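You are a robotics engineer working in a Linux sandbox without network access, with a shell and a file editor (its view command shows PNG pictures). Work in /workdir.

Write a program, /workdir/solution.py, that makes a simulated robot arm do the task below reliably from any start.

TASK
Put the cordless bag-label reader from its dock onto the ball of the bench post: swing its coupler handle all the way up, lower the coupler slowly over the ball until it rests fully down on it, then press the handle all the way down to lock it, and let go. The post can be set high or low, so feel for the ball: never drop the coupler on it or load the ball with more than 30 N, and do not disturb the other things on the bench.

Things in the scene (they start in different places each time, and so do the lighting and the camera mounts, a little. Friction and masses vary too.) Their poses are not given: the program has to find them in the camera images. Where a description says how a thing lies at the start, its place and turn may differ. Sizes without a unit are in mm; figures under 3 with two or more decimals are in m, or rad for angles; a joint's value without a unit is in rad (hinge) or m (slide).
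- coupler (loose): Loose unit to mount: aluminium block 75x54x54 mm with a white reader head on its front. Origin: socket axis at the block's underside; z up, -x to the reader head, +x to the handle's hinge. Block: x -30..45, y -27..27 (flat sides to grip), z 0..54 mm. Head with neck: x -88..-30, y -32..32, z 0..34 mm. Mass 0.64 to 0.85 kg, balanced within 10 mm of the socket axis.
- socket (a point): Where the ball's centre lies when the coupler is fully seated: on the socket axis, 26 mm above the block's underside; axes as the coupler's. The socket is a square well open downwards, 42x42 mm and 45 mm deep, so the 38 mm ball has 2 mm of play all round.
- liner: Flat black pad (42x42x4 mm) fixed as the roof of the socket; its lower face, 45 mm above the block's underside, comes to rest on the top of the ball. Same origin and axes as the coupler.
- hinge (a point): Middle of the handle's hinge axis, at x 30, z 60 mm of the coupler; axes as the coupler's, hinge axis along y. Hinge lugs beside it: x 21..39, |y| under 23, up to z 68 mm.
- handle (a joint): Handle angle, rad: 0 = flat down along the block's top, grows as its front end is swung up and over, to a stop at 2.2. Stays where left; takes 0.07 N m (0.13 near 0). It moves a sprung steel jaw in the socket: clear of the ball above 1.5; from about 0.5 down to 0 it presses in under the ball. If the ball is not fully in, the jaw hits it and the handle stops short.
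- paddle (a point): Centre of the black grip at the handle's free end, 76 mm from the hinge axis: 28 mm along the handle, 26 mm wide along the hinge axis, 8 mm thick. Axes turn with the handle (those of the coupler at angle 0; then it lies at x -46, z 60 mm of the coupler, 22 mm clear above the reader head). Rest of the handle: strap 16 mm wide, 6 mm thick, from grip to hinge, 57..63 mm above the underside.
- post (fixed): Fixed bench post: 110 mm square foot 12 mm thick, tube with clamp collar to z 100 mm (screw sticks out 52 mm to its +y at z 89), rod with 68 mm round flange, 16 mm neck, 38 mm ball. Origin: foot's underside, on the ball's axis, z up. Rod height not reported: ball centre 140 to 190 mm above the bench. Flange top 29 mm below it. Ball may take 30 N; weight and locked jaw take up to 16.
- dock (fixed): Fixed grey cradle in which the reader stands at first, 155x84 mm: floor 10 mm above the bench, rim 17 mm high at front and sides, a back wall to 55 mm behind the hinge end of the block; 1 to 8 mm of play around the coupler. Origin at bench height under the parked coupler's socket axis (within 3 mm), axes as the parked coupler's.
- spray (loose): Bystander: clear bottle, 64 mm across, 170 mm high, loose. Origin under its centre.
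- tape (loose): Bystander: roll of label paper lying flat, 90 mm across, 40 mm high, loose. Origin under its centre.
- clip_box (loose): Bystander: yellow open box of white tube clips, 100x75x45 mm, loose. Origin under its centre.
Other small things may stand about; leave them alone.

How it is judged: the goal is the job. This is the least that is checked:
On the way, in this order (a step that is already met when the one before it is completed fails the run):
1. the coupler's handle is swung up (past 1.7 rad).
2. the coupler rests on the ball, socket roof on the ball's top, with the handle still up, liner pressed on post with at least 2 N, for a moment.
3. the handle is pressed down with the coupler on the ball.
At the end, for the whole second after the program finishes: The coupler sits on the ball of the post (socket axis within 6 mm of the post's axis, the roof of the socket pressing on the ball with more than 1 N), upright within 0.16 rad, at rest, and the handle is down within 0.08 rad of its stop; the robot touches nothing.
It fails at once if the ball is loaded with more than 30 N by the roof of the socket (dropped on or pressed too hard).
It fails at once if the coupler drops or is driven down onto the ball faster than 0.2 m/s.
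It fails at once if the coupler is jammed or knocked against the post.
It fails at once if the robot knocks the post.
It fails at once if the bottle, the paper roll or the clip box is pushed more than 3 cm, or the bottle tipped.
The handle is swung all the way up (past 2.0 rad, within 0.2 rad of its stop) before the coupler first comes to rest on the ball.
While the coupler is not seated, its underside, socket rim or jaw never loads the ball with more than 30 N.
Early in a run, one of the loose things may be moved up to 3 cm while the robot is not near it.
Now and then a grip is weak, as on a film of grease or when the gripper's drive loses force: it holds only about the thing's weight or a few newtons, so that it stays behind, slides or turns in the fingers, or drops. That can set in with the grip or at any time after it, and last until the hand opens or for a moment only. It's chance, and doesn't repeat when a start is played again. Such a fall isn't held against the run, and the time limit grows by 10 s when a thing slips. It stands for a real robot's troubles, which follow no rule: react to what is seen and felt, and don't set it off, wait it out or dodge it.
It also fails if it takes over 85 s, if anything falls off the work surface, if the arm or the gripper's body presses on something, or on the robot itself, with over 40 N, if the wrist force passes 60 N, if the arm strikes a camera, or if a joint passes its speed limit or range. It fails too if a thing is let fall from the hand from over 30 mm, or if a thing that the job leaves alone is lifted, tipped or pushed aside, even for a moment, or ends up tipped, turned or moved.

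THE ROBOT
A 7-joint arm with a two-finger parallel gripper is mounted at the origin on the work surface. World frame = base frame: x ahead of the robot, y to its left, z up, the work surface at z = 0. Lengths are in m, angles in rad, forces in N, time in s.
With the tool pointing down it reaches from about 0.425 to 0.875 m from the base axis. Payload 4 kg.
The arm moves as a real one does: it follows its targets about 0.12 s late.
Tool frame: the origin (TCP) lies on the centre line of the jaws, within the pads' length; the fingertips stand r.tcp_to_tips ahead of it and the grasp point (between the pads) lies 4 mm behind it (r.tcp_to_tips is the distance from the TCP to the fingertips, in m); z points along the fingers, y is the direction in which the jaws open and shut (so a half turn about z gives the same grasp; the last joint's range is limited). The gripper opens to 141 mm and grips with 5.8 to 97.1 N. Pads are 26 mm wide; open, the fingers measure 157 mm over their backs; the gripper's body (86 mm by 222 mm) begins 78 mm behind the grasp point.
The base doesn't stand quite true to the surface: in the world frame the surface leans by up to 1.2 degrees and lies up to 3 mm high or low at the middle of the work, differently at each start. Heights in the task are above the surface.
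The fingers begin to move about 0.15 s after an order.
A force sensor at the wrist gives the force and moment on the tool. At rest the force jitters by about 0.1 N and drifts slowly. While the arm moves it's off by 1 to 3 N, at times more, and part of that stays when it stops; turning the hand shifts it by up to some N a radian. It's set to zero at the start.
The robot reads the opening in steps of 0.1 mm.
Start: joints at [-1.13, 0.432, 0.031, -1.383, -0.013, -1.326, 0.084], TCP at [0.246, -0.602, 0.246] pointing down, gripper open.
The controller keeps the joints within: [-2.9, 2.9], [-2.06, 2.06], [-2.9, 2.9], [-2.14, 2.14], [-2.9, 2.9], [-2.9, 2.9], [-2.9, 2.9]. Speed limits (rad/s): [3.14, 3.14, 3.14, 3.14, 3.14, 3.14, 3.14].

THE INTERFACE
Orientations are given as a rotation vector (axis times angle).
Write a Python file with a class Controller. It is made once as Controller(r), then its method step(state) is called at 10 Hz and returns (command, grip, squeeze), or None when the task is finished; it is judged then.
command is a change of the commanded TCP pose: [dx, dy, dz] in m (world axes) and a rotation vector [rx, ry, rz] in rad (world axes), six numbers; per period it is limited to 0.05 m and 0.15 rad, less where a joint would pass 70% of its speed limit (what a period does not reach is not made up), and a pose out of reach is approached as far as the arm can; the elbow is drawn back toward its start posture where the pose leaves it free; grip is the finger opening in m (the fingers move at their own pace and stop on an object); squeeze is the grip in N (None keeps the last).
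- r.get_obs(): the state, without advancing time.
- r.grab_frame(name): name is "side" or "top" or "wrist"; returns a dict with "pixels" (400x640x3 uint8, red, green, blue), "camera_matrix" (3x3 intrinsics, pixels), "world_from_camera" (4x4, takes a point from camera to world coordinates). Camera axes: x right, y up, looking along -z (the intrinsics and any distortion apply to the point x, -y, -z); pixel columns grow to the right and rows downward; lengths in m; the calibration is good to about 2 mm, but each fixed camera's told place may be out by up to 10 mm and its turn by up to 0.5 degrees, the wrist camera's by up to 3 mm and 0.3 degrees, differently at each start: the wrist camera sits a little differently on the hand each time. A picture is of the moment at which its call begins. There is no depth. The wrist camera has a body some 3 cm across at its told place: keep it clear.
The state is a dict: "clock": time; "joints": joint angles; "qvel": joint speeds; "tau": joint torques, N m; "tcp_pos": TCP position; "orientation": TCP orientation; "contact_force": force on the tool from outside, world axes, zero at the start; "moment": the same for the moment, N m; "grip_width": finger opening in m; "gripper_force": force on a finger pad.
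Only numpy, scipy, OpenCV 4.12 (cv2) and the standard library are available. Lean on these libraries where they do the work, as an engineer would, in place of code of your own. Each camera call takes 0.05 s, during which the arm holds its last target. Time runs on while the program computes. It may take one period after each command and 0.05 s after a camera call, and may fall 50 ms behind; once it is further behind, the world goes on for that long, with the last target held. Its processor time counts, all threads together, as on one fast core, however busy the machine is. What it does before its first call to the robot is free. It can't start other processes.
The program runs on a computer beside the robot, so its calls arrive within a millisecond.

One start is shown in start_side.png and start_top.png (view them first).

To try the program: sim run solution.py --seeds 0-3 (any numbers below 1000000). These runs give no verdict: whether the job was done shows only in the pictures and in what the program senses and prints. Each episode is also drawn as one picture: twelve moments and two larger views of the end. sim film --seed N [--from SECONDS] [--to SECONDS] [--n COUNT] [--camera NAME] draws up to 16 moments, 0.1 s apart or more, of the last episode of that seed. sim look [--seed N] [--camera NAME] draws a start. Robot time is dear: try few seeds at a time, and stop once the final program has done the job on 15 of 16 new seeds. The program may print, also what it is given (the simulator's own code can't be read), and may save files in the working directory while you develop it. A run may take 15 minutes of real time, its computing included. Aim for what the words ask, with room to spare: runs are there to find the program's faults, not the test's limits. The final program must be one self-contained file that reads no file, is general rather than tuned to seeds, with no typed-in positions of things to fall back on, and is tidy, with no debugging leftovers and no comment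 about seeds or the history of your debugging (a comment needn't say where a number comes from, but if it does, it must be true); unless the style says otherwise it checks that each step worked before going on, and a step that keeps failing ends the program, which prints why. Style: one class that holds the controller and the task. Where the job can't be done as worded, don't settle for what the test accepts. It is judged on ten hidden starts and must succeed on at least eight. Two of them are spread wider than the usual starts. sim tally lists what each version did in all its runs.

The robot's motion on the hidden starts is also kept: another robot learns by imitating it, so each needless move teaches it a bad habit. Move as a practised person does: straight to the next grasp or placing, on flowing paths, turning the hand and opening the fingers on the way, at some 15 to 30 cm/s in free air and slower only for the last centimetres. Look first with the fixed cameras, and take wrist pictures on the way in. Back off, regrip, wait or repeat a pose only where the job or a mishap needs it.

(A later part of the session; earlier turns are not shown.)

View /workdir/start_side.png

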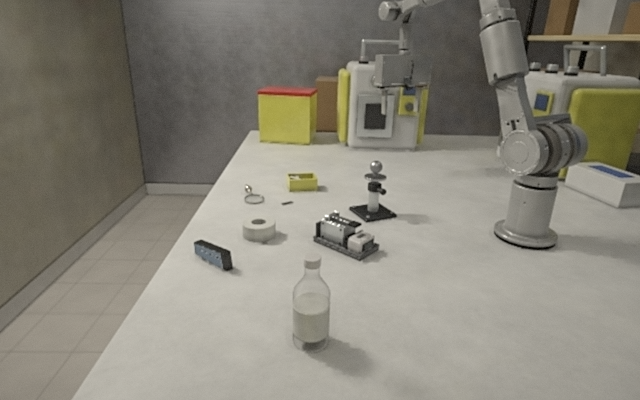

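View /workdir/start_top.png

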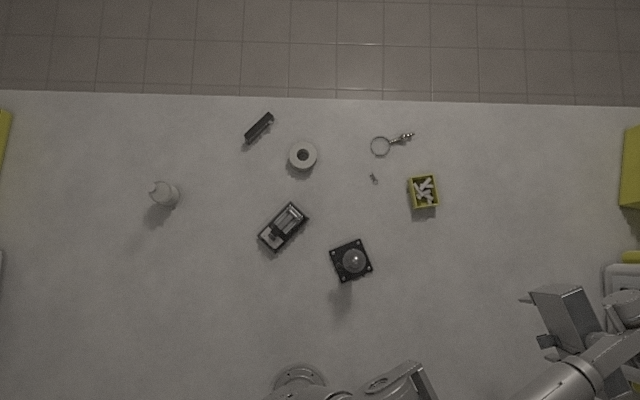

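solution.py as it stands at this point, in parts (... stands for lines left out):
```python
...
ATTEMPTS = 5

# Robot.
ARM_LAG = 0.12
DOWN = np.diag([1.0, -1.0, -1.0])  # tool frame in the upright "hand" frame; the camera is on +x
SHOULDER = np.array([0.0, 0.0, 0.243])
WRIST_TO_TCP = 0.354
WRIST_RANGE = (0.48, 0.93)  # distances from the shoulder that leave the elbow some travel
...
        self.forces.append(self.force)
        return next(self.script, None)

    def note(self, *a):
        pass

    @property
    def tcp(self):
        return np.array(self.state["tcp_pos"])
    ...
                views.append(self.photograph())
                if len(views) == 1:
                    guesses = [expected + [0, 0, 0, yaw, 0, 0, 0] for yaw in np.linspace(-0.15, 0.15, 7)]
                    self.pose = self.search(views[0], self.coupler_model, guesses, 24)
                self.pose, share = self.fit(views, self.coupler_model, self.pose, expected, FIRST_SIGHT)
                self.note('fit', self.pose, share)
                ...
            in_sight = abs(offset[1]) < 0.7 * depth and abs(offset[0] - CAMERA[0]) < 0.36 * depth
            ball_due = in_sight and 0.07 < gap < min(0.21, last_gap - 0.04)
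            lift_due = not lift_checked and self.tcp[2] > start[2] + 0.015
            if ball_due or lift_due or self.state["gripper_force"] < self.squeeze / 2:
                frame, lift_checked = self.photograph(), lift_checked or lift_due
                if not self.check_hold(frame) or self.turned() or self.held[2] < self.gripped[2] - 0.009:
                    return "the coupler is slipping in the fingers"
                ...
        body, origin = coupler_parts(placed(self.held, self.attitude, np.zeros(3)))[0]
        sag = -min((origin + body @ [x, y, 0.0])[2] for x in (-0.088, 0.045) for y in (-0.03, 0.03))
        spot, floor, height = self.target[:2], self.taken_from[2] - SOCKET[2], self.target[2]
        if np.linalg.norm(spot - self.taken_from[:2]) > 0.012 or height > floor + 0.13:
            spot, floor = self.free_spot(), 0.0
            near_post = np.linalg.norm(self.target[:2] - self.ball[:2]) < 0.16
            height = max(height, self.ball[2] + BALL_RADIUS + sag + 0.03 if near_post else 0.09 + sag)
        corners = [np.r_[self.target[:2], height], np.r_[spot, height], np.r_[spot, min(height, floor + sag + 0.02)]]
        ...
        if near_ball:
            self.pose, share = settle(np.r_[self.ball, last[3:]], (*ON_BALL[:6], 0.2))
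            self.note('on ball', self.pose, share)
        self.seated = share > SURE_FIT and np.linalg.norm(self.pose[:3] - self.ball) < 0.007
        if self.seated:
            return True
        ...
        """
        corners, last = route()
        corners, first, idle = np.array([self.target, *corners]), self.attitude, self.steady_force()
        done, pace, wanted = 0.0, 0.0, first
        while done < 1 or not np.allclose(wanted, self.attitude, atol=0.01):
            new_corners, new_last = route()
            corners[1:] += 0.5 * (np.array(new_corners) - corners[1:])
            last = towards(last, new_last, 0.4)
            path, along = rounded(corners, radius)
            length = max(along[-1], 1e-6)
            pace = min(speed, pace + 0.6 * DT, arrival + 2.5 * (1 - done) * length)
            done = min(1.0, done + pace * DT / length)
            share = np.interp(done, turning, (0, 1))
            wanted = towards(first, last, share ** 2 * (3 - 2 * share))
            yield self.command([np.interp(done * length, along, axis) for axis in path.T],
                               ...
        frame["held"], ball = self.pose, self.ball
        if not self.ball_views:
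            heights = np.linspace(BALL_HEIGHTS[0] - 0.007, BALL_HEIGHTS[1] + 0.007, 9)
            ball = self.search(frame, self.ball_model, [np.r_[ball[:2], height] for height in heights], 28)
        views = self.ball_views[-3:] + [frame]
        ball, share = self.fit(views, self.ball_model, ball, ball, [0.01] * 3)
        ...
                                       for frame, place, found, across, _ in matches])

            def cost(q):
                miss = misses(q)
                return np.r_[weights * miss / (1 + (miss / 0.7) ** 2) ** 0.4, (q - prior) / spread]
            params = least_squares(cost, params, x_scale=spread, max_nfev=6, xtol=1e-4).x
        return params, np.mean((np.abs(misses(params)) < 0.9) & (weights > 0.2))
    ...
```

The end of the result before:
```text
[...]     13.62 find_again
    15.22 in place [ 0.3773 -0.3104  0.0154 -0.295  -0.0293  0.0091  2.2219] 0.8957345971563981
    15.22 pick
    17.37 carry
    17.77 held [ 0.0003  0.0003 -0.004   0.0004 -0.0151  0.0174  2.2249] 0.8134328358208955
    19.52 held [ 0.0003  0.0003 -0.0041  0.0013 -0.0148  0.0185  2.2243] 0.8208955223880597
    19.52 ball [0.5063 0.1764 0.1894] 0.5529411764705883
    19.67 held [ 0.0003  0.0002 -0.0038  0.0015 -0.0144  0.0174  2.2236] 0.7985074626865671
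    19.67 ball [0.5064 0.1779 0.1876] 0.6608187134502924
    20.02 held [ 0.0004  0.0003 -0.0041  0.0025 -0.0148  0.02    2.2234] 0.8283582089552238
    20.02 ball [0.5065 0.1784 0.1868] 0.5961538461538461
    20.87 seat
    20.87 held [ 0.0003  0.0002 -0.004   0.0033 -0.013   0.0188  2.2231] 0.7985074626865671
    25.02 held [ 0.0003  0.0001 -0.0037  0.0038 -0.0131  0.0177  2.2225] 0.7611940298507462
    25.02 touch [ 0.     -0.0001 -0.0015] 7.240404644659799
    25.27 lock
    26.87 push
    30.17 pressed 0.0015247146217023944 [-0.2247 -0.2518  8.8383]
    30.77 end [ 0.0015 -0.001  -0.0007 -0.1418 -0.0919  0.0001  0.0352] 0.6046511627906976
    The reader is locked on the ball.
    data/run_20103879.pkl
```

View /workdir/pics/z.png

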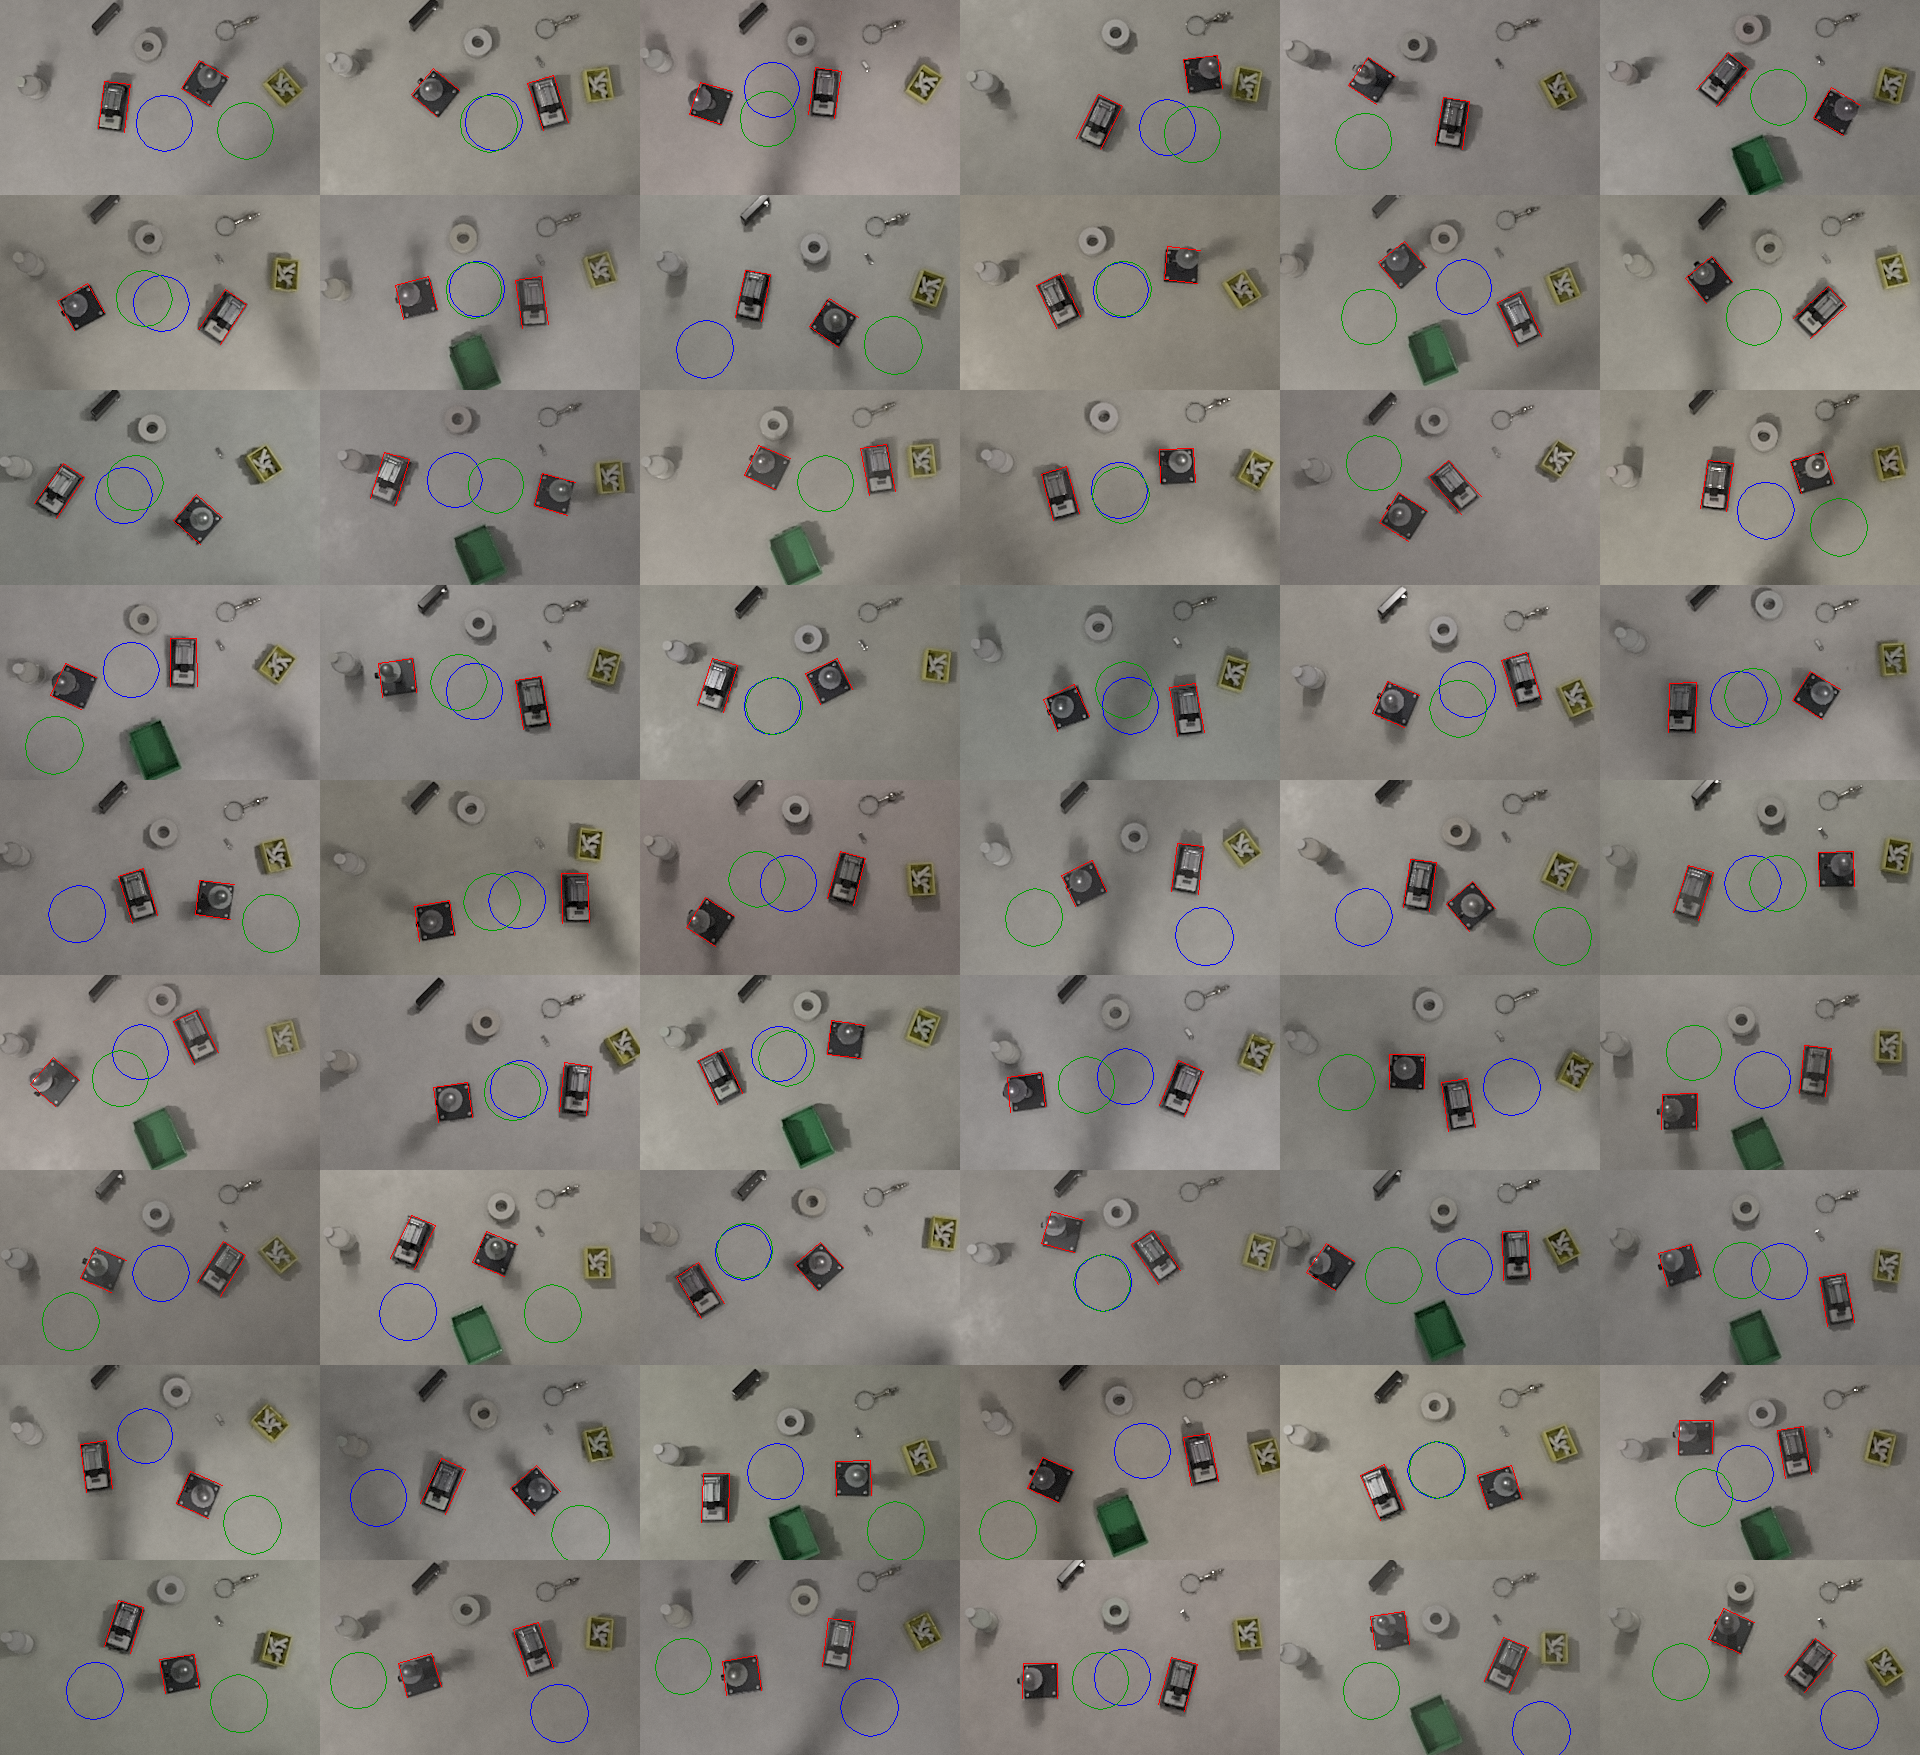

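```bash
cd /workdir; python3 - <<'E'
s=open('ctl.py').read()
s=s.replace("near_post = np.linalg.norm(self.target[:2] - self.ball[:2]) < 0.16","near_post = np.linalg.norm(np.linspace(self.target[:2], spot) - self.ball[:2], axis=1).min() < 0.16")
s=s.replace("height > floor + 0.13","height > floor + 0.11")
s=s.replace('''            if ball_due or lift_due or self.state["gripper_force"] < self.squeeze / 2:
''','''            weak = self.state["gripper_force"] < self.squeeze / 2
            if weak and not lift_checked:
                return "the grip is weak"
            if ball_due or lift_due or weak:
''')
s=s.replace("guesses, 24)","guesses, 30)")
s=s.replace("self.seated = share > SURE_FIT and np.linalg.norm(self.pose[:3] - self.ball) < 0.007","enough = GOOD_FIT if self.seated else SURE_FIT\n        self.seated = share > enough and np.linalg.norm(self.pose[:3] - self.ball) < 0.007")
s=s.replace('''        done, pace, wanted = 0.0, 0.0, first
''','''        done, pace, wanted = 0.0, 0.0, first
        turn_time = Rotation.from_matrix(last @ first.T).magnitude() / TURN_RATE / (turning[1] - turning[0])
''').replace('''            done = min(1.0, done + pace * DT / length)
''','''            if done < turning[1]:
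                pace = min(pace, length / max(turn_time, DT))
            done = min(1.0, done + pace * DT / length)
''')
open('ctl.py','w').write(s)
v=open('vision.py').read()
v=v.replace('''                miss = misses(q)
                return np.r_[weights * miss / (1 + (miss / 0.7) ** 2) ** 0.4, (q - prior) / spread]''','''                miss, past_stop = misses(q), np.maximum(q[6:] - HANDLE_STOP - 0.005, 0)
                return np.r_[weights * miss / (1 + (miss / 0.7) ** 2) ** 0.4, (q - prior) / spread, past_stop / 0.002]''').replace("for height in heights], 28)","for height in heights], 34)")
open('vision.py','w').write(v)
h=open('head.py').read()
h=h.replace("ARM_LAG = 0.12\n","ARM_LAG = 0.12\nTURN_RATE = 0.95  # mean rate at which the hand turns on its way, rad/s\n")
open('head.py','w').write(h)
E
cat > mk.sh <<'E'
cat head.py ctl.py vision.py rec.py > dev.py
python3 - <<'P'
import re
s=''.join(open(f).read() for f in('head.py','ctl.py','vision.py'))
s=s.replace("    def note(self, *a):\n        pass\n\n","")
s=re.sub(r"^ *self\.note\(.*\n","",s,flags=re.M)
open('solution.py','w').write(s.rstrip()+"\n")
P
E
sh mk.sh; sim run dev.py --seeds 30-35 | grep -v " held \|swing\|stance\|bottle\|printed\|drawn\| pick\| carry\| seat\|  push\| lock$\|raise_h"; cat solution.py | sed -n '165,620p'
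```

```text
seed 30: ran (22.27 s, 0.12 s of it while the program computed)
  peaks (forces smoothed over 0.04 s; joint_speed as a share of its limit): {'wrist_N': 10.01, 'joint_speed': 0.27}
    0.00 survey [ 0.4959 -0.1793 -0.4284  0.6975] [0.4675 0.1313 1.428  0.7711] [ 0.0011 -0.0001 -0.0011] 1.0
    2.02 fit [ 0.5035 -0.1773  0.028  -0.4598 -0.0112  0.0059 -0.0003] 0.6086956521739131
    2.27 fit [ 0.5031 -0.1784  0.0276 -0.4673 -0.0109  0.0055 -0.0001] 0.6861826697892272
    2.52 fit [ 0.5029 -0.179   0.0276 -0.469  -0.0166  0.0073  0.    ] 0.5766773162939297
    6.77 fit [ 0.5004 -0.178   0.0277 -0.4674 -0.0174  0.0073  2.1687] 0.6614173228346457
    7.22 fit [ 0.503  -0.1784  0.0304 -0.4855 -0.0178  0.0076  2.1908] 0.8300653594771242
    9.72 ball [0.4721 0.1375 0.1612] 0.5930232558139535
    9.97 ball [0.4711 0.1398 0.1563] 0.7528735632183908
    15.27 touch [ 0.0002  0.0003 -0.0033] 6.009660499490879
    15.72 fit [-0.0011 -0.0011 -0.0014 -0.022   0.0779 -0.0213  0.0119] 0.8874172185430463
    15.97 fit [-0.001  -0.0007 -0.0013 -0.0166  0.0893 -0.0108 -0.0077] 0.8
    17.12 push
    20.32 pressed 0.001708230966266766 [-0.5932  0.0282  8.6213]
    20.92 end [ 0.0025 -0.      0.0001  0.2004 -0.0913 -0.0093  0.0421] 0.7341040462427746
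    The reader is locked on the ball.
    data/run_20199924.pkl
seed 31: ran (23.38 s, 0.08 s of it while the program computed)
  peaks (forces smoothed over 0.04 s; joint_speed as a share of its limit): {'wrist_N': 10.21, 'joint_speed': 0.22}
    0.00 survey [ 0.493   0.1398 -0.1428  0.7865] [ 0.6407 -0.1832  0.1428  0.7941] [-0.0018 -0.0028  0.0007] 0.8833333333333333
    2.98 fit [ 0.4782  0.139   0.0284 -0.1507 -0.0069  0.006  -0.0001] 0.6787330316742082
    3.23 fit [ 0.478   0.1377  0.0297 -0.1688 -0.0068  0.0142 -0.0003] 0.717391304347826
    3.48 fit [ 0.4781  0.1371  0.0312 -0.1754 -0.0165  0.0094 -0.0005] 0.7089430894308943
    7.73 fit [ 0.4811  0.1372  0.0322 -0.1828 -0.0167  0.0093  2.1988] 0.8148148148148148
    8.18 fit [ 0.4818  0.1374  0.033  -0.1855 -0.0168  0.0092  2.2035] 0.8
    10.78 ball [ 0.6227 -0.188   0.1495] 0.7764705882352941
    10.93 ball [ 0.6227 -0.1877  0.1498] 0.813953488372093
    11.18 ball [ 0.6228 -0.1872  0.1503] 0.8473895582329317
    16.28 touch [ 0.      0.     -0.0018] 5.8120491318442085
    16.73 fit [-0.0013 -0.     -0.0011 -0.002   0.0892  0.0057 -0.0006] 0.8866666666666667
    16.98 fit [-0.0019  0.     -0.0008  0.0133  0.0927  0.0194  0.    ] 0.8993288590604027
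    18.13 push
    21.43 pressed 0.0011155166465178223 [-0.0113  0.7488  7.0955]
    22.03 end [ 0.0032  0.0003 -0.0023 -0.1202 -0.097   0.0481  0.0027] 0.7458563535911602
    The reader is locked on the ball.
    data/run_20194675.pkl
seed 32: ran (23.92 s, 0.12 s of it while the program computed)
  peaks (forces smoothed over 0.04 s; joint_speed as a share of its limit): {'wrist_N': 9.48, 'joint_speed': 0.22}
    0.00 survey [ 0.4801  0.2184 -0.1428  0.601 ] [ 0.6744 -0.0883  1.428   0.8057] [-0.0004  0.0003  0.0015] 0.95
    3.32 fit [ 0.4829  0.2107  0.0301 -0.1339 -0.008  -0.0075 -0.0001] 0.62882096069869
    3.57 fit [ 0.4831  0.2098  0.0287 -0.1305 -0.0117  0.002  -0.0001] 0.5817757009345794
    3.82 fit [ 0.4827  0.2096  0.0266 -0.1138 -0.0076  0.0061 -0.0008] 0.5578446909667195
    8.07 fit [ 0.4796  0.2106  0.0275 -0.112  -0.0093  0.0053  2.1419] 0.5952380952380952
    8.52 fit [ 0.4812  0.2112  0.0306 -0.1295 -0.0095  0.0058  2.174 ] 0.6774193548387096
    11.12 ball [ 0.6723 -0.1067  0.185 ] 0.6823529411764706
    11.37 ball [ 0.6721 -0.105   0.1866] 0.5964912280701754
    11.62 ball [ 0.6719 -0.1048  0.1867] 0.5493562231759657
    16.62 touch [ 0.0001  0.     -0.0015] 6.281150814315652
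    17.07 fit [-0.0021  0.0006 -0.0001  0.0065  0.0944  0.0054  0.0044] 0.8581081081081081
    17.42 fit [0.0006 0.0003 0.0005 0.0147 0.091  0.0083 0.0037] 0.8413793103448276
    18.47 push
    21.97 pressed 0.0005459213466838531 [-0.131   0.6337  8.3695]
    22.57 end [ 0.0019  0.0003 -0.0001  0.0123 -0.0963 -0.0119 -0.0112] 0.6759776536312849
    The reader is locked on the ball.
    data/run_20200944.pkl
seed 33: ran (23.92 s, 0.12 s of it while the program computed)
  peaks (forces smoothed over 0.04 s; joint_speed as a share of its limit): {'wrist_N': 8.99, 'joint_speed': 0.23}
    0.00 survey [ 0.6227  0.2545 -0.1428  0.6778] [ 0.5102 -0.19    1.428   0.8542] [-0.003  -0.0003 -0.0001] 0.8166666666666667
    3.62 fit [ 0.6237  0.2625  0.0282 -0.0949  0.0122 -0.0071 -0.0002] 0.6724890829694323
    3.88 fit [ 0.6239  0.2618  0.0291 -0.0963  0.0107  0.0022 -0.0003] 0.6502347417840375
    4.12 fit [ 0.6239  0.2615  0.0291 -0.0977  0.007   0.0045 -0.0006] 0.64171974522293
    8.28 fit [ 0.6226  0.2614  0.0281 -0.0816  0.0073  0.0041  2.2042] 0.7730496453900709
    8.72 fit [ 0.625   0.2608  0.0291 -0.0842  0.0095  0.0034  2.2053] 0.7974683544303798
    11.72 ball [ 0.5141 -0.1891  0.1561] 0.7906976744186046
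    11.88 ball [ 0.5141 -0.1891  0.156 ] 0.8034682080924855
    12.22 ball [ 0.5143 -0.1887  0.1566] 0.748
    17.02 touch [ 0.0009  0.0002 -0.0015] 4.748310833412383
    17.48 fit [-0.0011  0.0008 -0.001   0.0048  0.1114 -0.0043 -0.0048] 0.8769230769230769
    17.73 fit [-0.0006  0.0007 -0.0012  0.0013  0.1049 -0.0082 -0.0016] 0.7417218543046358
    18.88 push
    21.98 pressed 0.0027108890818831888 [0.1006 0.6861 8.9287]
    22.57 end [ 0.0026 -0.0019 -0.0014 -0.3798 -0.0904 -0.0463 -0.0164] 0.6722222222222223
    The reader is locked on the ball.
    data/run_20203415.pkl
seed 34: ran (22.29 s, 0.09 s of it while the program computed)
  peaks (forces smoothed over 0.04 s; joint_speed as a share of its limit): {'wrist_N': 11.38, 'joint_speed': 0.24}
    0.00 survey [ 0.5886 -0.1874  0.4284  0.6326] [0.49   0.158  0.     0.8085] [0.0016 0.0007 0.0004] 0.95
    2.09 fit [ 0.592  -0.1798  0.0365  0.4648  0.0002 -0.0006 -0.0001] 0.7252252252252253
    2.34 fit [ 0.5916 -0.1799  0.0336  0.4643 -0.0023 -0.0024 -0.0004] 0.7257683215130024
    2.59 fit [ 0.5918 -0.1798  0.0337  0.4651 -0.009   0.0031 -0.0007] 0.7168
    6.84 fit [ 0.5922 -0.1811  0.033   0.4702 -0.0093  0.0035  2.1658] 0.6796875
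    7.29 fit [ 0.5913 -0.1816  0.0316  0.4732 -0.0085  0.003   2.1753] 0.7792207792207793
    9.89 ball [0.4932 0.1666 0.1473] 0.8604651162790697
    10.14 ball [0.4931 0.167  0.1466] 0.8390804597701149
    10.29 ball [0.4932 0.167  0.1467] 0.8421052631578947
    15.29 touch [ 0.0021 -0.0016 -0.002 ] 6.701073673963084
    15.74 fit [-0.0017 -0.0003 -0.0011  0.0038  0.0987  0.0115  0.0013] 0.8791946308724832
    15.99 fit [-0.0021 -0.0003 -0.0007  0.0127  0.092   0.035   0.0019] 0.9041095890410958
    17.14 push
    20.34 pressed 0.0019537250194040234 [-1.0121  0.7178  9.1946]
    20.94 end [ 0.0002  0.0005 -0.0019  0.4633 -0.0928  0.0006  0.035 ] 0.7167630057803468
    The reader is locked on the ball.
    data/run_20236300.pkl
seed 35: ran (22.96 s, 0.16 s of it while the program computed)
  peaks (forces smoothed over 0.04 s; joint_speed as a share of its limit): {'wrist_N': 9.05, 'joint_speed': 0.22}
    0.00 survey [0.5825 0.0957 0.4284 0.7939] [ 0.4836 -0.3233  0.4284  0.8462] [ 0.0014 -0.0007 -0.0018] 0.9833333333333333
    2.96 fit [ 0.5806  0.0997  0.0353  0.4683  0.0156  0.0048 -0.0001] 0.6919642857142857
    3.21 fit [ 0.5806  0.0994  0.0343  0.4679  0.0143  0.0089 -0.0002] 0.6863207547169812
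    3.46 fit [ 0.5808  0.0993  0.0337  0.4676  0.0093  0.0159 -0.0004] 0.7024
    7.61 fit [0.5806 0.0973 0.033  0.4544 0.0094 0.0163 2.1933] 0.8294573643410853
    8.06 fit [0.5812 0.0978 0.0345 0.4542 0.0089 0.0172 2.1998] 0.8366013071895425
    10.96 ball [ 0.4827 -0.3228  0.1563] 0.8255813953488372
    11.11 ball [ 0.4812 -0.3253  0.1524] 0.838150289017341
    11.46 ball [ 0.4815 -0.3247  0.1534] 0.8430493273542601
    15.96 touch [-0.0003  0.0008 -0.0001] 4.736292314798996
    16.41 fit [-0.0008 -0.0004 -0.0009 -0.0031  0.1291  0.0124 -0.0078] 0.8125
    16.66 fit [-0.0007 -0.0004 -0.0009  0.0008  0.1193  0.0152  0.0007] 0.9194630872483222
    17.81 push
    21.01 pressed 0.001975003316086882 [0.0448 0.5959 7.868 ]
    21.61 end [ 0.0033 -0.0009 -0.0023 -0.3471 -0.0934  0.0183 -0.005 ] 0.6538461538461539
    The reader is locked on the ball.
    data/run_20242147.pkl
6 run

def box_outline(box, eye):
    """Points on a box's silhouette seen from eye, and their outward normals (box frame)."""
    low, high, _, radius, _ = box
    corners = np.array([low, high]) + [[radius], [-radius]]
    facing = np.array([eye < corners[0], eye > corners[1]])
    points, normals = [np.zeros((0, 3))], [np.zeros((0, 3))]
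    for along, i, j in itertools.product(range(3), (0, 1), (0, 1)):
        a, b = (along + 1) % 3, (along + 2) % 3
        if facing[i, a] == facing[j, b]:
            continue
        steps = np.arange(low[along] + 0.003, high[along] - 0.002, 0.0015 if box is PADDLE else 0.004)
        edge = np.empty((len(steps), 3))
        edge[:, along], edge[:, a], edge[:, b] = steps, corners[i, a], corners[j, b]
        normal = np.zeros(3)
        normal[a], normal[b] = eye[b] - corners[j, b], corners[i, a] - eye[a]
        normal *= np.sign(normal[a] * (i - 0.5) + normal[b] * (j - 0.5)) / np.linalg.norm(normal)
        points.append(edge + radius * normal)
        normals.append(np.broadcast_to(normal, edge.shape))
    return np.vstack(points), np.vstack(normals)


def hidden_by(box, placement, eye, points, margin=0.001):
    """Which world points a placed box hides from eye."""
    rot, origin = placement
    start, rays = (eye - origin) @ rot, (points - eye) @ rot + 1e-12
    t0 = (np.array(box[0]) - margin - start) / rays
    t1 = (np.array(box[1]) + margin - start) / rays
    enter, leave = np.minimum(t0, t1).max(1), np.maximum(t0, t1).min(1)
    return (enter < leave) & (enter < 0.98)


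class Controller:
    """The task is a generator that yields one command a period.

    Its steps return None when they worked, or else what went wrong.
    """

    def __init__(self, r):
        self.r = r
        self.state = r.get_obs()
        self.target = self.tcp  # where the TCP is meant to be
        self.attitude = self.hand  # how the hand is meant to be turned
        self.trim = np.zeros(3)  # added to the target to cancel the arm's standing error
        self.sent = self.target
        self.trail = [(self.state["clock"], self.target)]
        self.opening, self.squeeze = self.state["grip_width"], 20.0
        self.forces = [self.force]
        self.camera_shift = np.zeros(3)
        self.pose = None  # the coupler in the world
        self.held = None  # the coupler in the hand frame
        self.gripped = None  # the same, when the fingers shut
        self.taken_from = None  # its pose then
        self.overview = None
        self.ball = None
        self.ball_views = []
        self.bottle = None
        self.unloaded = self.force  # the wrist force with nothing in the hand
        self.seated = False
        self.script = self.task()

    def step(self, state):
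        self.state = state
        self.forces.append(self.force)
        return next(self.script, None)

    @property
    def tcp(self):
        return np.array(self.state["tcp_pos"])

    @property
    def hand(self):
        return Rotation.from_rotvec(self.state["orientation"]).as_matrix() @ DOWN

    @property
    def force(self):
        return np.array(self.state["contact_force"])

    def steady_force(self):
        return np.median(self.forces[-3:], axis=0)

    def holds(self, width):
        return -0.004 < self.state["grip_width"] - width < 0.007

    def turned(self):
        return abs(self.held[4] - self.gripped[4]) > 0.13

    # ---------------------------------------------------------------- the task

    def task(self):
        trouble = self.survey()
        for attempts_left in reversed(range(0 if trouble else ATTEMPTS)):
            trouble = yield from self.work()
            if not trouble:
                print("The reader is locked on the ball.")
                return
            print(f"Mishap: {trouble}.")
            if self.held is not None and self.holds(BLOCK_WIDTH):
                yield from self.set_down()
            self.held = None
            yield from self.let_go()
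            if attempts_left and not (yield from self.find_again()):
                trouble = "the coupler is not seen standing upright"
                break
        print(f"Stopped: {trouble}.")

    def work(self):
        """Do what is left of the job."""
        steps = [self.lock]
        if not self.seated:
            steps = [self.pick, self.carry, self.seat] + steps
            if self.pose[6] < HANDLE_UP:
                steps = [self.raise_handle] + steps
        for step in steps:
            trouble = yield from step()
            if trouble:
                return trouble
        return None

    def survey(self):
        """Find the dock and the post from above, and the wrist camera's place on the hand."""
        top = self.overview = self.r.grab_frame("top")
        pairs = itertools.product(self.find_from_above(top, PARKED_LOOK, 0.045, 2 * np.pi),
                                  self.find_from_above(top, FOOT_LOOK, 0.012, np.pi / 2))
        dock, post = max((pair for pair in pairs if np.linalg.norm(pair[0][:2] - pair[1][:2]) > 0.1),
                         key=lambda pair: pair[0][3] + pair[1][3], default=np.zeros((2, 4)))
        if min(dock[3], post[3]) < 0.35:
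            return "the dock and the post are not both in the top picture"
        self.pose = np.r_[dock[:2], DOCK_FLOOR + SOCKET[2], dock[2], 0, 0, 0]
        self.ball = np.r_[post[:2], np.mean(BALL_HEIGHTS)]
        shift, share = self.fit([self.photograph()], self.finger_model, np.zeros(3), np.zeros(3),
                                [0.003] * 3, (8, 4, 2))
        if share > GOOD_FIT:
            self.camera_shift = shift
        return None

    def raise_handle(self):
        """Pinch the paddle lightly, so that it pivots between the pads, and swing it to its stop."""
        views, expected, angle = [], self.pose, self.pose[6]

        def pinch(at):
            return on_handle(self.pose, at, 0.079) - 0.005 * Z

        def stance():
            return self.choose_stance([pinch(at) for at in (angle, angle + 0.25, HANDLE_STOP)], 0.25)[0]

        def watch(left):
            nonlocal tilt
            if left < 0.05:
                self.opening = PADDLE_WIDTH + 0.02
            if len(views) < 3 and left < (0.19, 0.14, 0.08)[len(views)]:
                views.append(self.photograph())
                if len(views) == 1:
                    guesses = [expected + [0, 0, 0, yaw, 0, 0, 0] for yaw in np.linspace(-0.15, 0.15, 7)]
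                    self.pose = self.search(views[0], self.coupler_model, guesses, 30)
                self.pose, share = self.fit(views, self.coupler_model, self.pose, expected, FIRST_SIGHT)
                if len(views) == 2:
                    if self.bottle is None:
                        self.look_for_bottle(views)
                    tilt = stance()
< truncated lines 275-311 >
        tilt, cost = self.choose_stance([grasp()], 0.15)
        if cost > 1000 * CLEARANCE:
            return "there is no room for the hand beside the coupler"
        self.opening = BLOCK_WIDTH + 0.022
        trouble = yield from self.reach_down(lambda: (grasp(), turn(self.pose[3], *tilt)), watch)
        if trouble:
            return trouble
        self.unloaded = self.steady_force()
        if not (yield from self.grip(BLOCK_WIDTH, 70.0)):
            return "the fingers missed the block"
        self.held = placed(self.pose, self.hand.T, -self.tcp @ self.hand)
        self.held[[1, 3]] = 0  # the pads centre it
        self.gripped, self.taken_from = self.held, self.pose
        return None

    def over_ball(self, yaw):
        """TCP and attitude that hold the coupler level, with its underside just above the ball."""
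        attitude = turn(yaw) @ turn(0.0, *self.held[4:6]).T
        return self.ball + (SOCKET[2] + BALL_RADIUS + 0.005) * Z - attitude @ self.held[:3], attitude

    def carry(self):
        """Lift the coupler and bring it over the ball, finding the ball on the way."""
        start = self.target
        course = self.ball[:2] - start[:2]
        bearing = np.arctan2(course[1], course[0])
        # Travelling sideways keeps the ball in view beside the coupler.
        side = np.sign(wrap(np.arctan2(self.ball[1], self.ball[0]) - bearing)) or 1.0
        yaw = bearing + side * np.clip(side * wrap(self.pose[3] - bearing), 1.0, 1.45)
        lift_checked, last_gap = False, np.inf

        def route():
            goal, attitude = self.over_ball(yaw)
            height = goal[2] + (0.02 if self.ball_views else 0.045)
            return [np.r_[start[:2], height], np.r_[goal[:2], height], goal], attitude

        def watch(_):
            nonlocal lift_checked, last_gap
            if not self.holds(BLOCK_WIDTH):
                return "the coupler slipped out of the fingers"
            self.pose = placed(self.held, self.hand, self.tcp)
            offset = (self.ball - self.tcp) @ self.hand
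            gap, depth = np.linalg.norm(offset[:2]), CAMERA[2] - offset[2]
            in_sight = abs(offset[1]) < 0.7 * depth and abs(offset[0] - CAMERA[0]) < 0.36 * depth
            ball_due = in_sight and 0.07 < gap < min(0.21, last_gap - 0.04)
            lift_due = not lift_checked and self.tcp[2] > start[2] + 0.015
            weak = self.state["gripper_force"] < self.squeeze / 2
            if weak and not lift_checked:
                return "the grip is weak"
            if ball_due or lift_due or weak:
                frame, lift_checked = self.photograph(), lift_checked or lift_due
                if not self.check_hold(frame) or self.turned() or self.held[2] < self.gripped[2] - 0.009:
                    return "the coupler is slipping in the fingers"
                if ball_due:
                    last_gap = gap
                    self.look_at_ball(frame)
            if np.linalg.norm(self.ball[:2] - self.tcp[:2]) < 0.06 and not self.ball_views:
                return "the ball was not seen"
            return None

        return (yield from self.travel(route, watch, radius=0.15, turning=(0.1, 0.6)))

    def seat(self):
        """Lower the socket over the ball, giving way sideways, until the ball bears the weight."""
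        seen = self.check_hold(self.photograph())
        for attempt in range(3):
            if not seen or self.turned():
                return "the coupler has turned in the fingers"
            above, attitude = self.over_ball(self.pose[3])
            if attempt or np.linalg.norm(above - self.target) > 0.004 or np.abs(self.pose[4:6]).max() > 0.04:
                corners = [np.r_[self.target[:2], above[2]], above]
                yield from self.travel(lambda: (corners, attitude), speed=0.06, turning=(0.5, 1.0))
                yield self.command()
            load = yield from self.lower_by_feel()
            if not self.holds(BLOCK_WIDTH):
                return "the coupler slipped out of the fingers over the ball"
            seen = self.check_hold(self.photograph())
            miss = np.abs(self.pose[:3] - self.ball)
            if seen and load > 2 and miss[2] < 0.008 and np.linalg.norm(miss[:2]) < 0.014:
                self.pose[2] += 0.001  # what hand and liner give under the load
                self.ball, self.seated, self.held = self.pose[:3].copy(), True, None
                yield from self.let_go()
                return None
        return "the socket does not go down over the ball"

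    def lower_by_feel(self):
        """Go down until something bears the coupler; returns the load on it."""
        hanging = self.steady_force()
        give, stalled = np.zeros(3), 0
        while True:
            offset = self.ball - self.attitude @ self.held[:3] - self.target
            left, load = -offset[2], self.force - hanging
            stalled += load[2] > 4.5
            if stalled > (0 if left < 0.008 else 7) or left < -0.012 or not self.holds(BLOCK_WIDTH):
                return load[2]
            sideways = np.linalg.norm(load[:2])
            if sideways > 1.2:
                give[:2] += 0.0003 * min(sideways - 0.8, 5.0) * load[:2] / sideways
            speed = np.clip(1.5 * (left - 0.002), 0.006, 0.02) * np.clip(1.2 - load[2] / 5, -1, 1)
            move = np.r_[np.clip((offset + give)[:2], -0.003, 0.003), -speed * DT]
            yield self.command(self.target + move, trim=not give.any() and not stalled and left > 0.008)

    def lock(self):
        """Reach past the paddle, shut the fingers behind it, and push it over and down to its stop."""
        views, expected, start = [], self.pose, self.target
        angle, lead = self.pose[6], 0.15

        def push(pose, at, attitude):
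            """TCP with which the shut fingers touch the paddle."""
            forward, up = attitude[:, 0], attitude[:, 2]
            touch = on_handle(pose, at, np.interp(at, (0.0, 1.57, 2.0, 2.35), (0.088, 0.073, 0.064, 0.050)), 0.004)
            touch += forward * max(0.0, (on_handle(pose, at, 0.089, 0.004) - touch) @ forward)
            return touch + PAD_HALF_WIDTH * forward + self.r.tcp_to_tips * up

        def route():
            attitude = turn(self.pose[3], lean)
            goal = push(self.pose, angle + lead, attitude)
            if from_above:
                return [np.r_[goal[:2], start[2]], goal], attitude
            return [np.r_[(0.85 * start + 0.15 * goal)[:2], goal[2] - 0.01], goal], attitude

        def watch(left):
            if left < 0.012 or from_above:
                self.opening = 0.003
            elif left < 0.06:
                self.opening = PADDLE_WIDTH + 0.026
            if not from_above and len(views) < 2 and left < (0.13, 0.09)[len(views)]:
                views.append(self.photograph())
                self.pose, share = self.track(views[-1], self.pose, expected, ON_BALL, reach=34)
                if len(views) > 1 and share < GOOD_FIT:
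                    return "the coupler is not seen on the ball"
            return None

        from_above = start[2] > self.pose[2] + 0.1
        lean = min(np.linspace(-0.4, 0.2, 13), key=lambda pitch: abs(pitch) + sum(
            self.strain(push(self.pose, at, turn(self.pose[3], pitch)), turn(self.pose[3], pitch))
            for at in (0.0, angle + lead)))
        trouble = yield from self.travel(route, watch, speed=0.2)
        if trouble:
            return trouble
        for _ in range(10):
            if self.state["grip_width"] < 0.016:
                break
            yield self.command()
        else:
            return "the fingers did not shut behind the paddle"

        # The push first tips the coupler forward onto the flange, then turns the handle.
        resting, idle = self.pose, self.steady_force()
        self.pose = np.r_[resting[:4], -SEATED_TILT, 0.0, 0.0]
        angles = np.linspace(angle + lead, -0.12, 120)
        path = np.array([push(resting + (self.pose - resting) * np.clip((angle - at) / 0.4, 0, 1), at, self.attitude)
                         for at in angles])
        along = running_length(path)
        speeds = np.minimum(np.interp(angle - angles, (0.1, 0.5), (0.06, 0.14)),
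                            np.interp(angles, (0.06, 0.7), (0.006, 0.14)))
        limits = np.interp(angles, (0.3, 0.6), (7.0, 12.0))
        done = 0.0
        while done < along[-1] and np.linalg.norm(self.force - idle) < np.interp(done, along, limits):
            done += DT * np.interp(done, along, speeds)
            yield self.command([np.interp(done, along, axis) for axis in path.T], trim=0)
        pressed = (self.force - idle)[2] > 5.0
        short = self.tcp[2] - self.r.tcp_to_tips - on_handle(self.pose, 0.0, 0.062, 0.004)[2]

        clear, self.opening = self.target + 0.06 * Z, 0.05
        yield from self.travel(lambda: ([clear], self.attitude), arrival=0.05, guard=np.inf)
        if not pressed or abs(short) > 0.0055:
            return "the handle's stop was not felt where it belongs"
        self.pose, share = self.track(self.photograph(), self.pose, self.pose, LOCKED, reach=14)
        if share < GOOD_FIT or self.pose[6] > 0.15:
            return "the handle is not seen down"
        return None

    def set_down(self):
        """Stand the coupler where it was taken from if the hand is still there, else on a free spot."""
        body, origin = coupler_parts(placed(self.held, self.attitude, np.zeros(3)))[0]
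        sag = -min((origin + body @ [x, y, 0.0])[2] for x in (-0.088, 0.045) for y in (-0.03, 0.03))
        spot, floor, height = self.target[:2], self.taken_from[2] - SOCKET[2], self.target[2]
        if np.linalg.norm(spot - self.taken_from[:2]) > 0.012 or height > floor + 0.11:
            spot, floor = self.free_spot(), 0.0
            near_post = np.linalg.norm(np.linspace(self.target[:2], spot) - self.ball[:2], axis=1).min() < 0.16
            height = max(height, self.ball[2] + BALL_RADIUS + sag + 0.03 if near_post else 0.09 + sag)
        corners = [np.r_[self.target[:2], height], np.r_[spot, height], np.r_[spot, min(height, floor + sag + 0.02)]]
        yield from self.travel(lambda: (corners, self.attitude), lambda _: not self.holds(BLOCK_WIDTH), radius=0.07)
        while self.holds(BLOCK_WIDTH) and self.target[2] > floor + 0.022 and self.force[2] < self.unloaded[2]:
            yield self.command(self.target - 0.016 * DT * Z, trim=0)
        self.pose = placed(self.held, self.hand, self.tcp)
        self.pose[[2, 4, 5]] = floor + SOCKET[2], 0, 0

    def find_again(self):
        """Rise and look for the coupler on the ball, where it last was and around; returns if found."""
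        last = self.pose
        attitude, near_ball = turn(last[3]), np.linalg.norm((last[:3] - self.ball)[:2]) < 0.03
        height = max(self.target[2], last[2] + 0.17 if last[2] < 0.1 or near_ball else CRUISE_HEIGHT)
        spot = np.r_[(last[:3] - 0.04 * attitude[:, 0])[:2], height]
        corners = [np.r_[self.target[:2], height], spot]
        yield from self.travel(lambda: (corners, attitude), turning=(0.5, 1.0), guard=np.inf)
        yield self.command()
        frame = self.photograph()

        def settle(guess, spread):
            guesses = [np.r_[guess[:3], guess[3] + yaw, 0, 0, guess[6]] for yaw in np.linspace(-0.2, 0.2, 9)]
            pose = self.search(frame, self.body_model, guesses, 16)
            pose, _ = self.fit([frame], self.body_model, pose, np.r_[guess[:3], pose[3:]], spread)
            guesses = [np.r_[pose[:6], angle] for angle in np.linspace(0, HANDLE_STOP + 0.1, 47)]
            pose[6] = self.search(frame, self.handle_model, guesses, 5)[6]
            return self.fit([frame], self.coupler_model, pose, np.r_[guess[:3], pose[3], 0, 0, pose[6]],
                            spread, (6, 4, 2))

        share = 0.0
        if near_ball:
            self.pose, share = settle(np.r_[self.ball, last[3:]], (*ON_BALL[:6], 0.2))
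        enough = GOOD_FIT if self.seated else SURE_FIT
        self.seated = share > enough and np.linalg.norm(self.pose[:3] - self.ball) < 0.007
        if self.seated:
            return True
        if last[2] < 0.1:
            self.pose, share = settle(np.r_[last[:2], min(last[2], SOCKET[2] + DOCK_FLOOR), last[3:]], FALLEN)
        if share < SURE_FIT or last[2] >= 0.1:
            guesses = [np.r_[last[:2], SOCKET[2], last[3] + yaw, 0, 0, angle]
                       for yaw in np.linspace(-1.5, 1.5, 21) for angle in (HANDLE_STOP, 1.1, 0.0)]
            self.pose, share = settle(self.search(frame, self.coupler_model, guesses, 80), FALLEN)
        return share > SURE_FIT and np.abs(self.pose[4:6]).max() < 0.4

    # ---------------------------------------------------------------- moving

    def command(self, target=None, attitude=None, trim=1.0):
        """One period's command; trim is 0 in contact, where the arm's error must not be made up."""
        target = self.target if target is None else np.array(target)
        attitude = self.attitude if attitude is None else attitude
        times, places = zip(*self.trail[-8:])
        due = np.array([np.interp(self.state["clock"] - ARM_LAG, times, axis) for axis in np.transpose(places)])
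        speed = np.linalg.norm(self.target - due) / ARM_LAG
        self.trim = np.clip(self.trim + trim * 0.25 * (due - self.tcp) / (1 + (speed / 0.08) ** 2), -0.01, 0.01)
        now = self.r.get_obs()["clock"]
        self.trail += [(now, self.target), (now + 0.999 * DT, target)]
        change = np.r_[target + self.trim - self.sent, Rotation.from_matrix(attitude @ self.attitude.T).as_rotvec()]
        self.target, self.sent, self.attitude = target, target + self.trim, attitude
        return change, self.opening, self.squeeze

    def travel(self, route, watch=None, speed=0.28, arrival=0.02, radius=0.1, turning=(0.0, 0.7), guard=20.0):
        """Follow a rounded path, turning the hand over the given part of it.

        route() gives the path's corners and the final attitude, which may change on the way.
        watch(distance left) is called each period and ends the move by returning something.
        """
        corners, last = route()
        corners, first, idle = np.array([self.target, *corners]), self.attitude, self.steady_force()
        done, pace, wanted = 0.0, 0.0, first
        turn_time = Rotation.from_matrix(last @ first.T).magnitude() / TURN_RATE / (turning[1] - turning[0])
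        while done < 1 or not np.allclose(wanted, self.attitude, atol=0.01):
            new_corners, new_last = route()
            corners[1:] += 0.5 * (np.array(new_corners) - corners[1:])
            last = towards(last, new_last, 0.4)
            path, along = rounded(corners, radius)
            length = max(along[-1], 1e-6)
            pace = min(speed, pace + 0.6 * DT, arrival + 2.5 * (1 - done) * length)
            if done < turning[1]:
                pace = min(pace, length / max(turn_time, DT))
            done = min(1.0, done + pace * DT / length)
```

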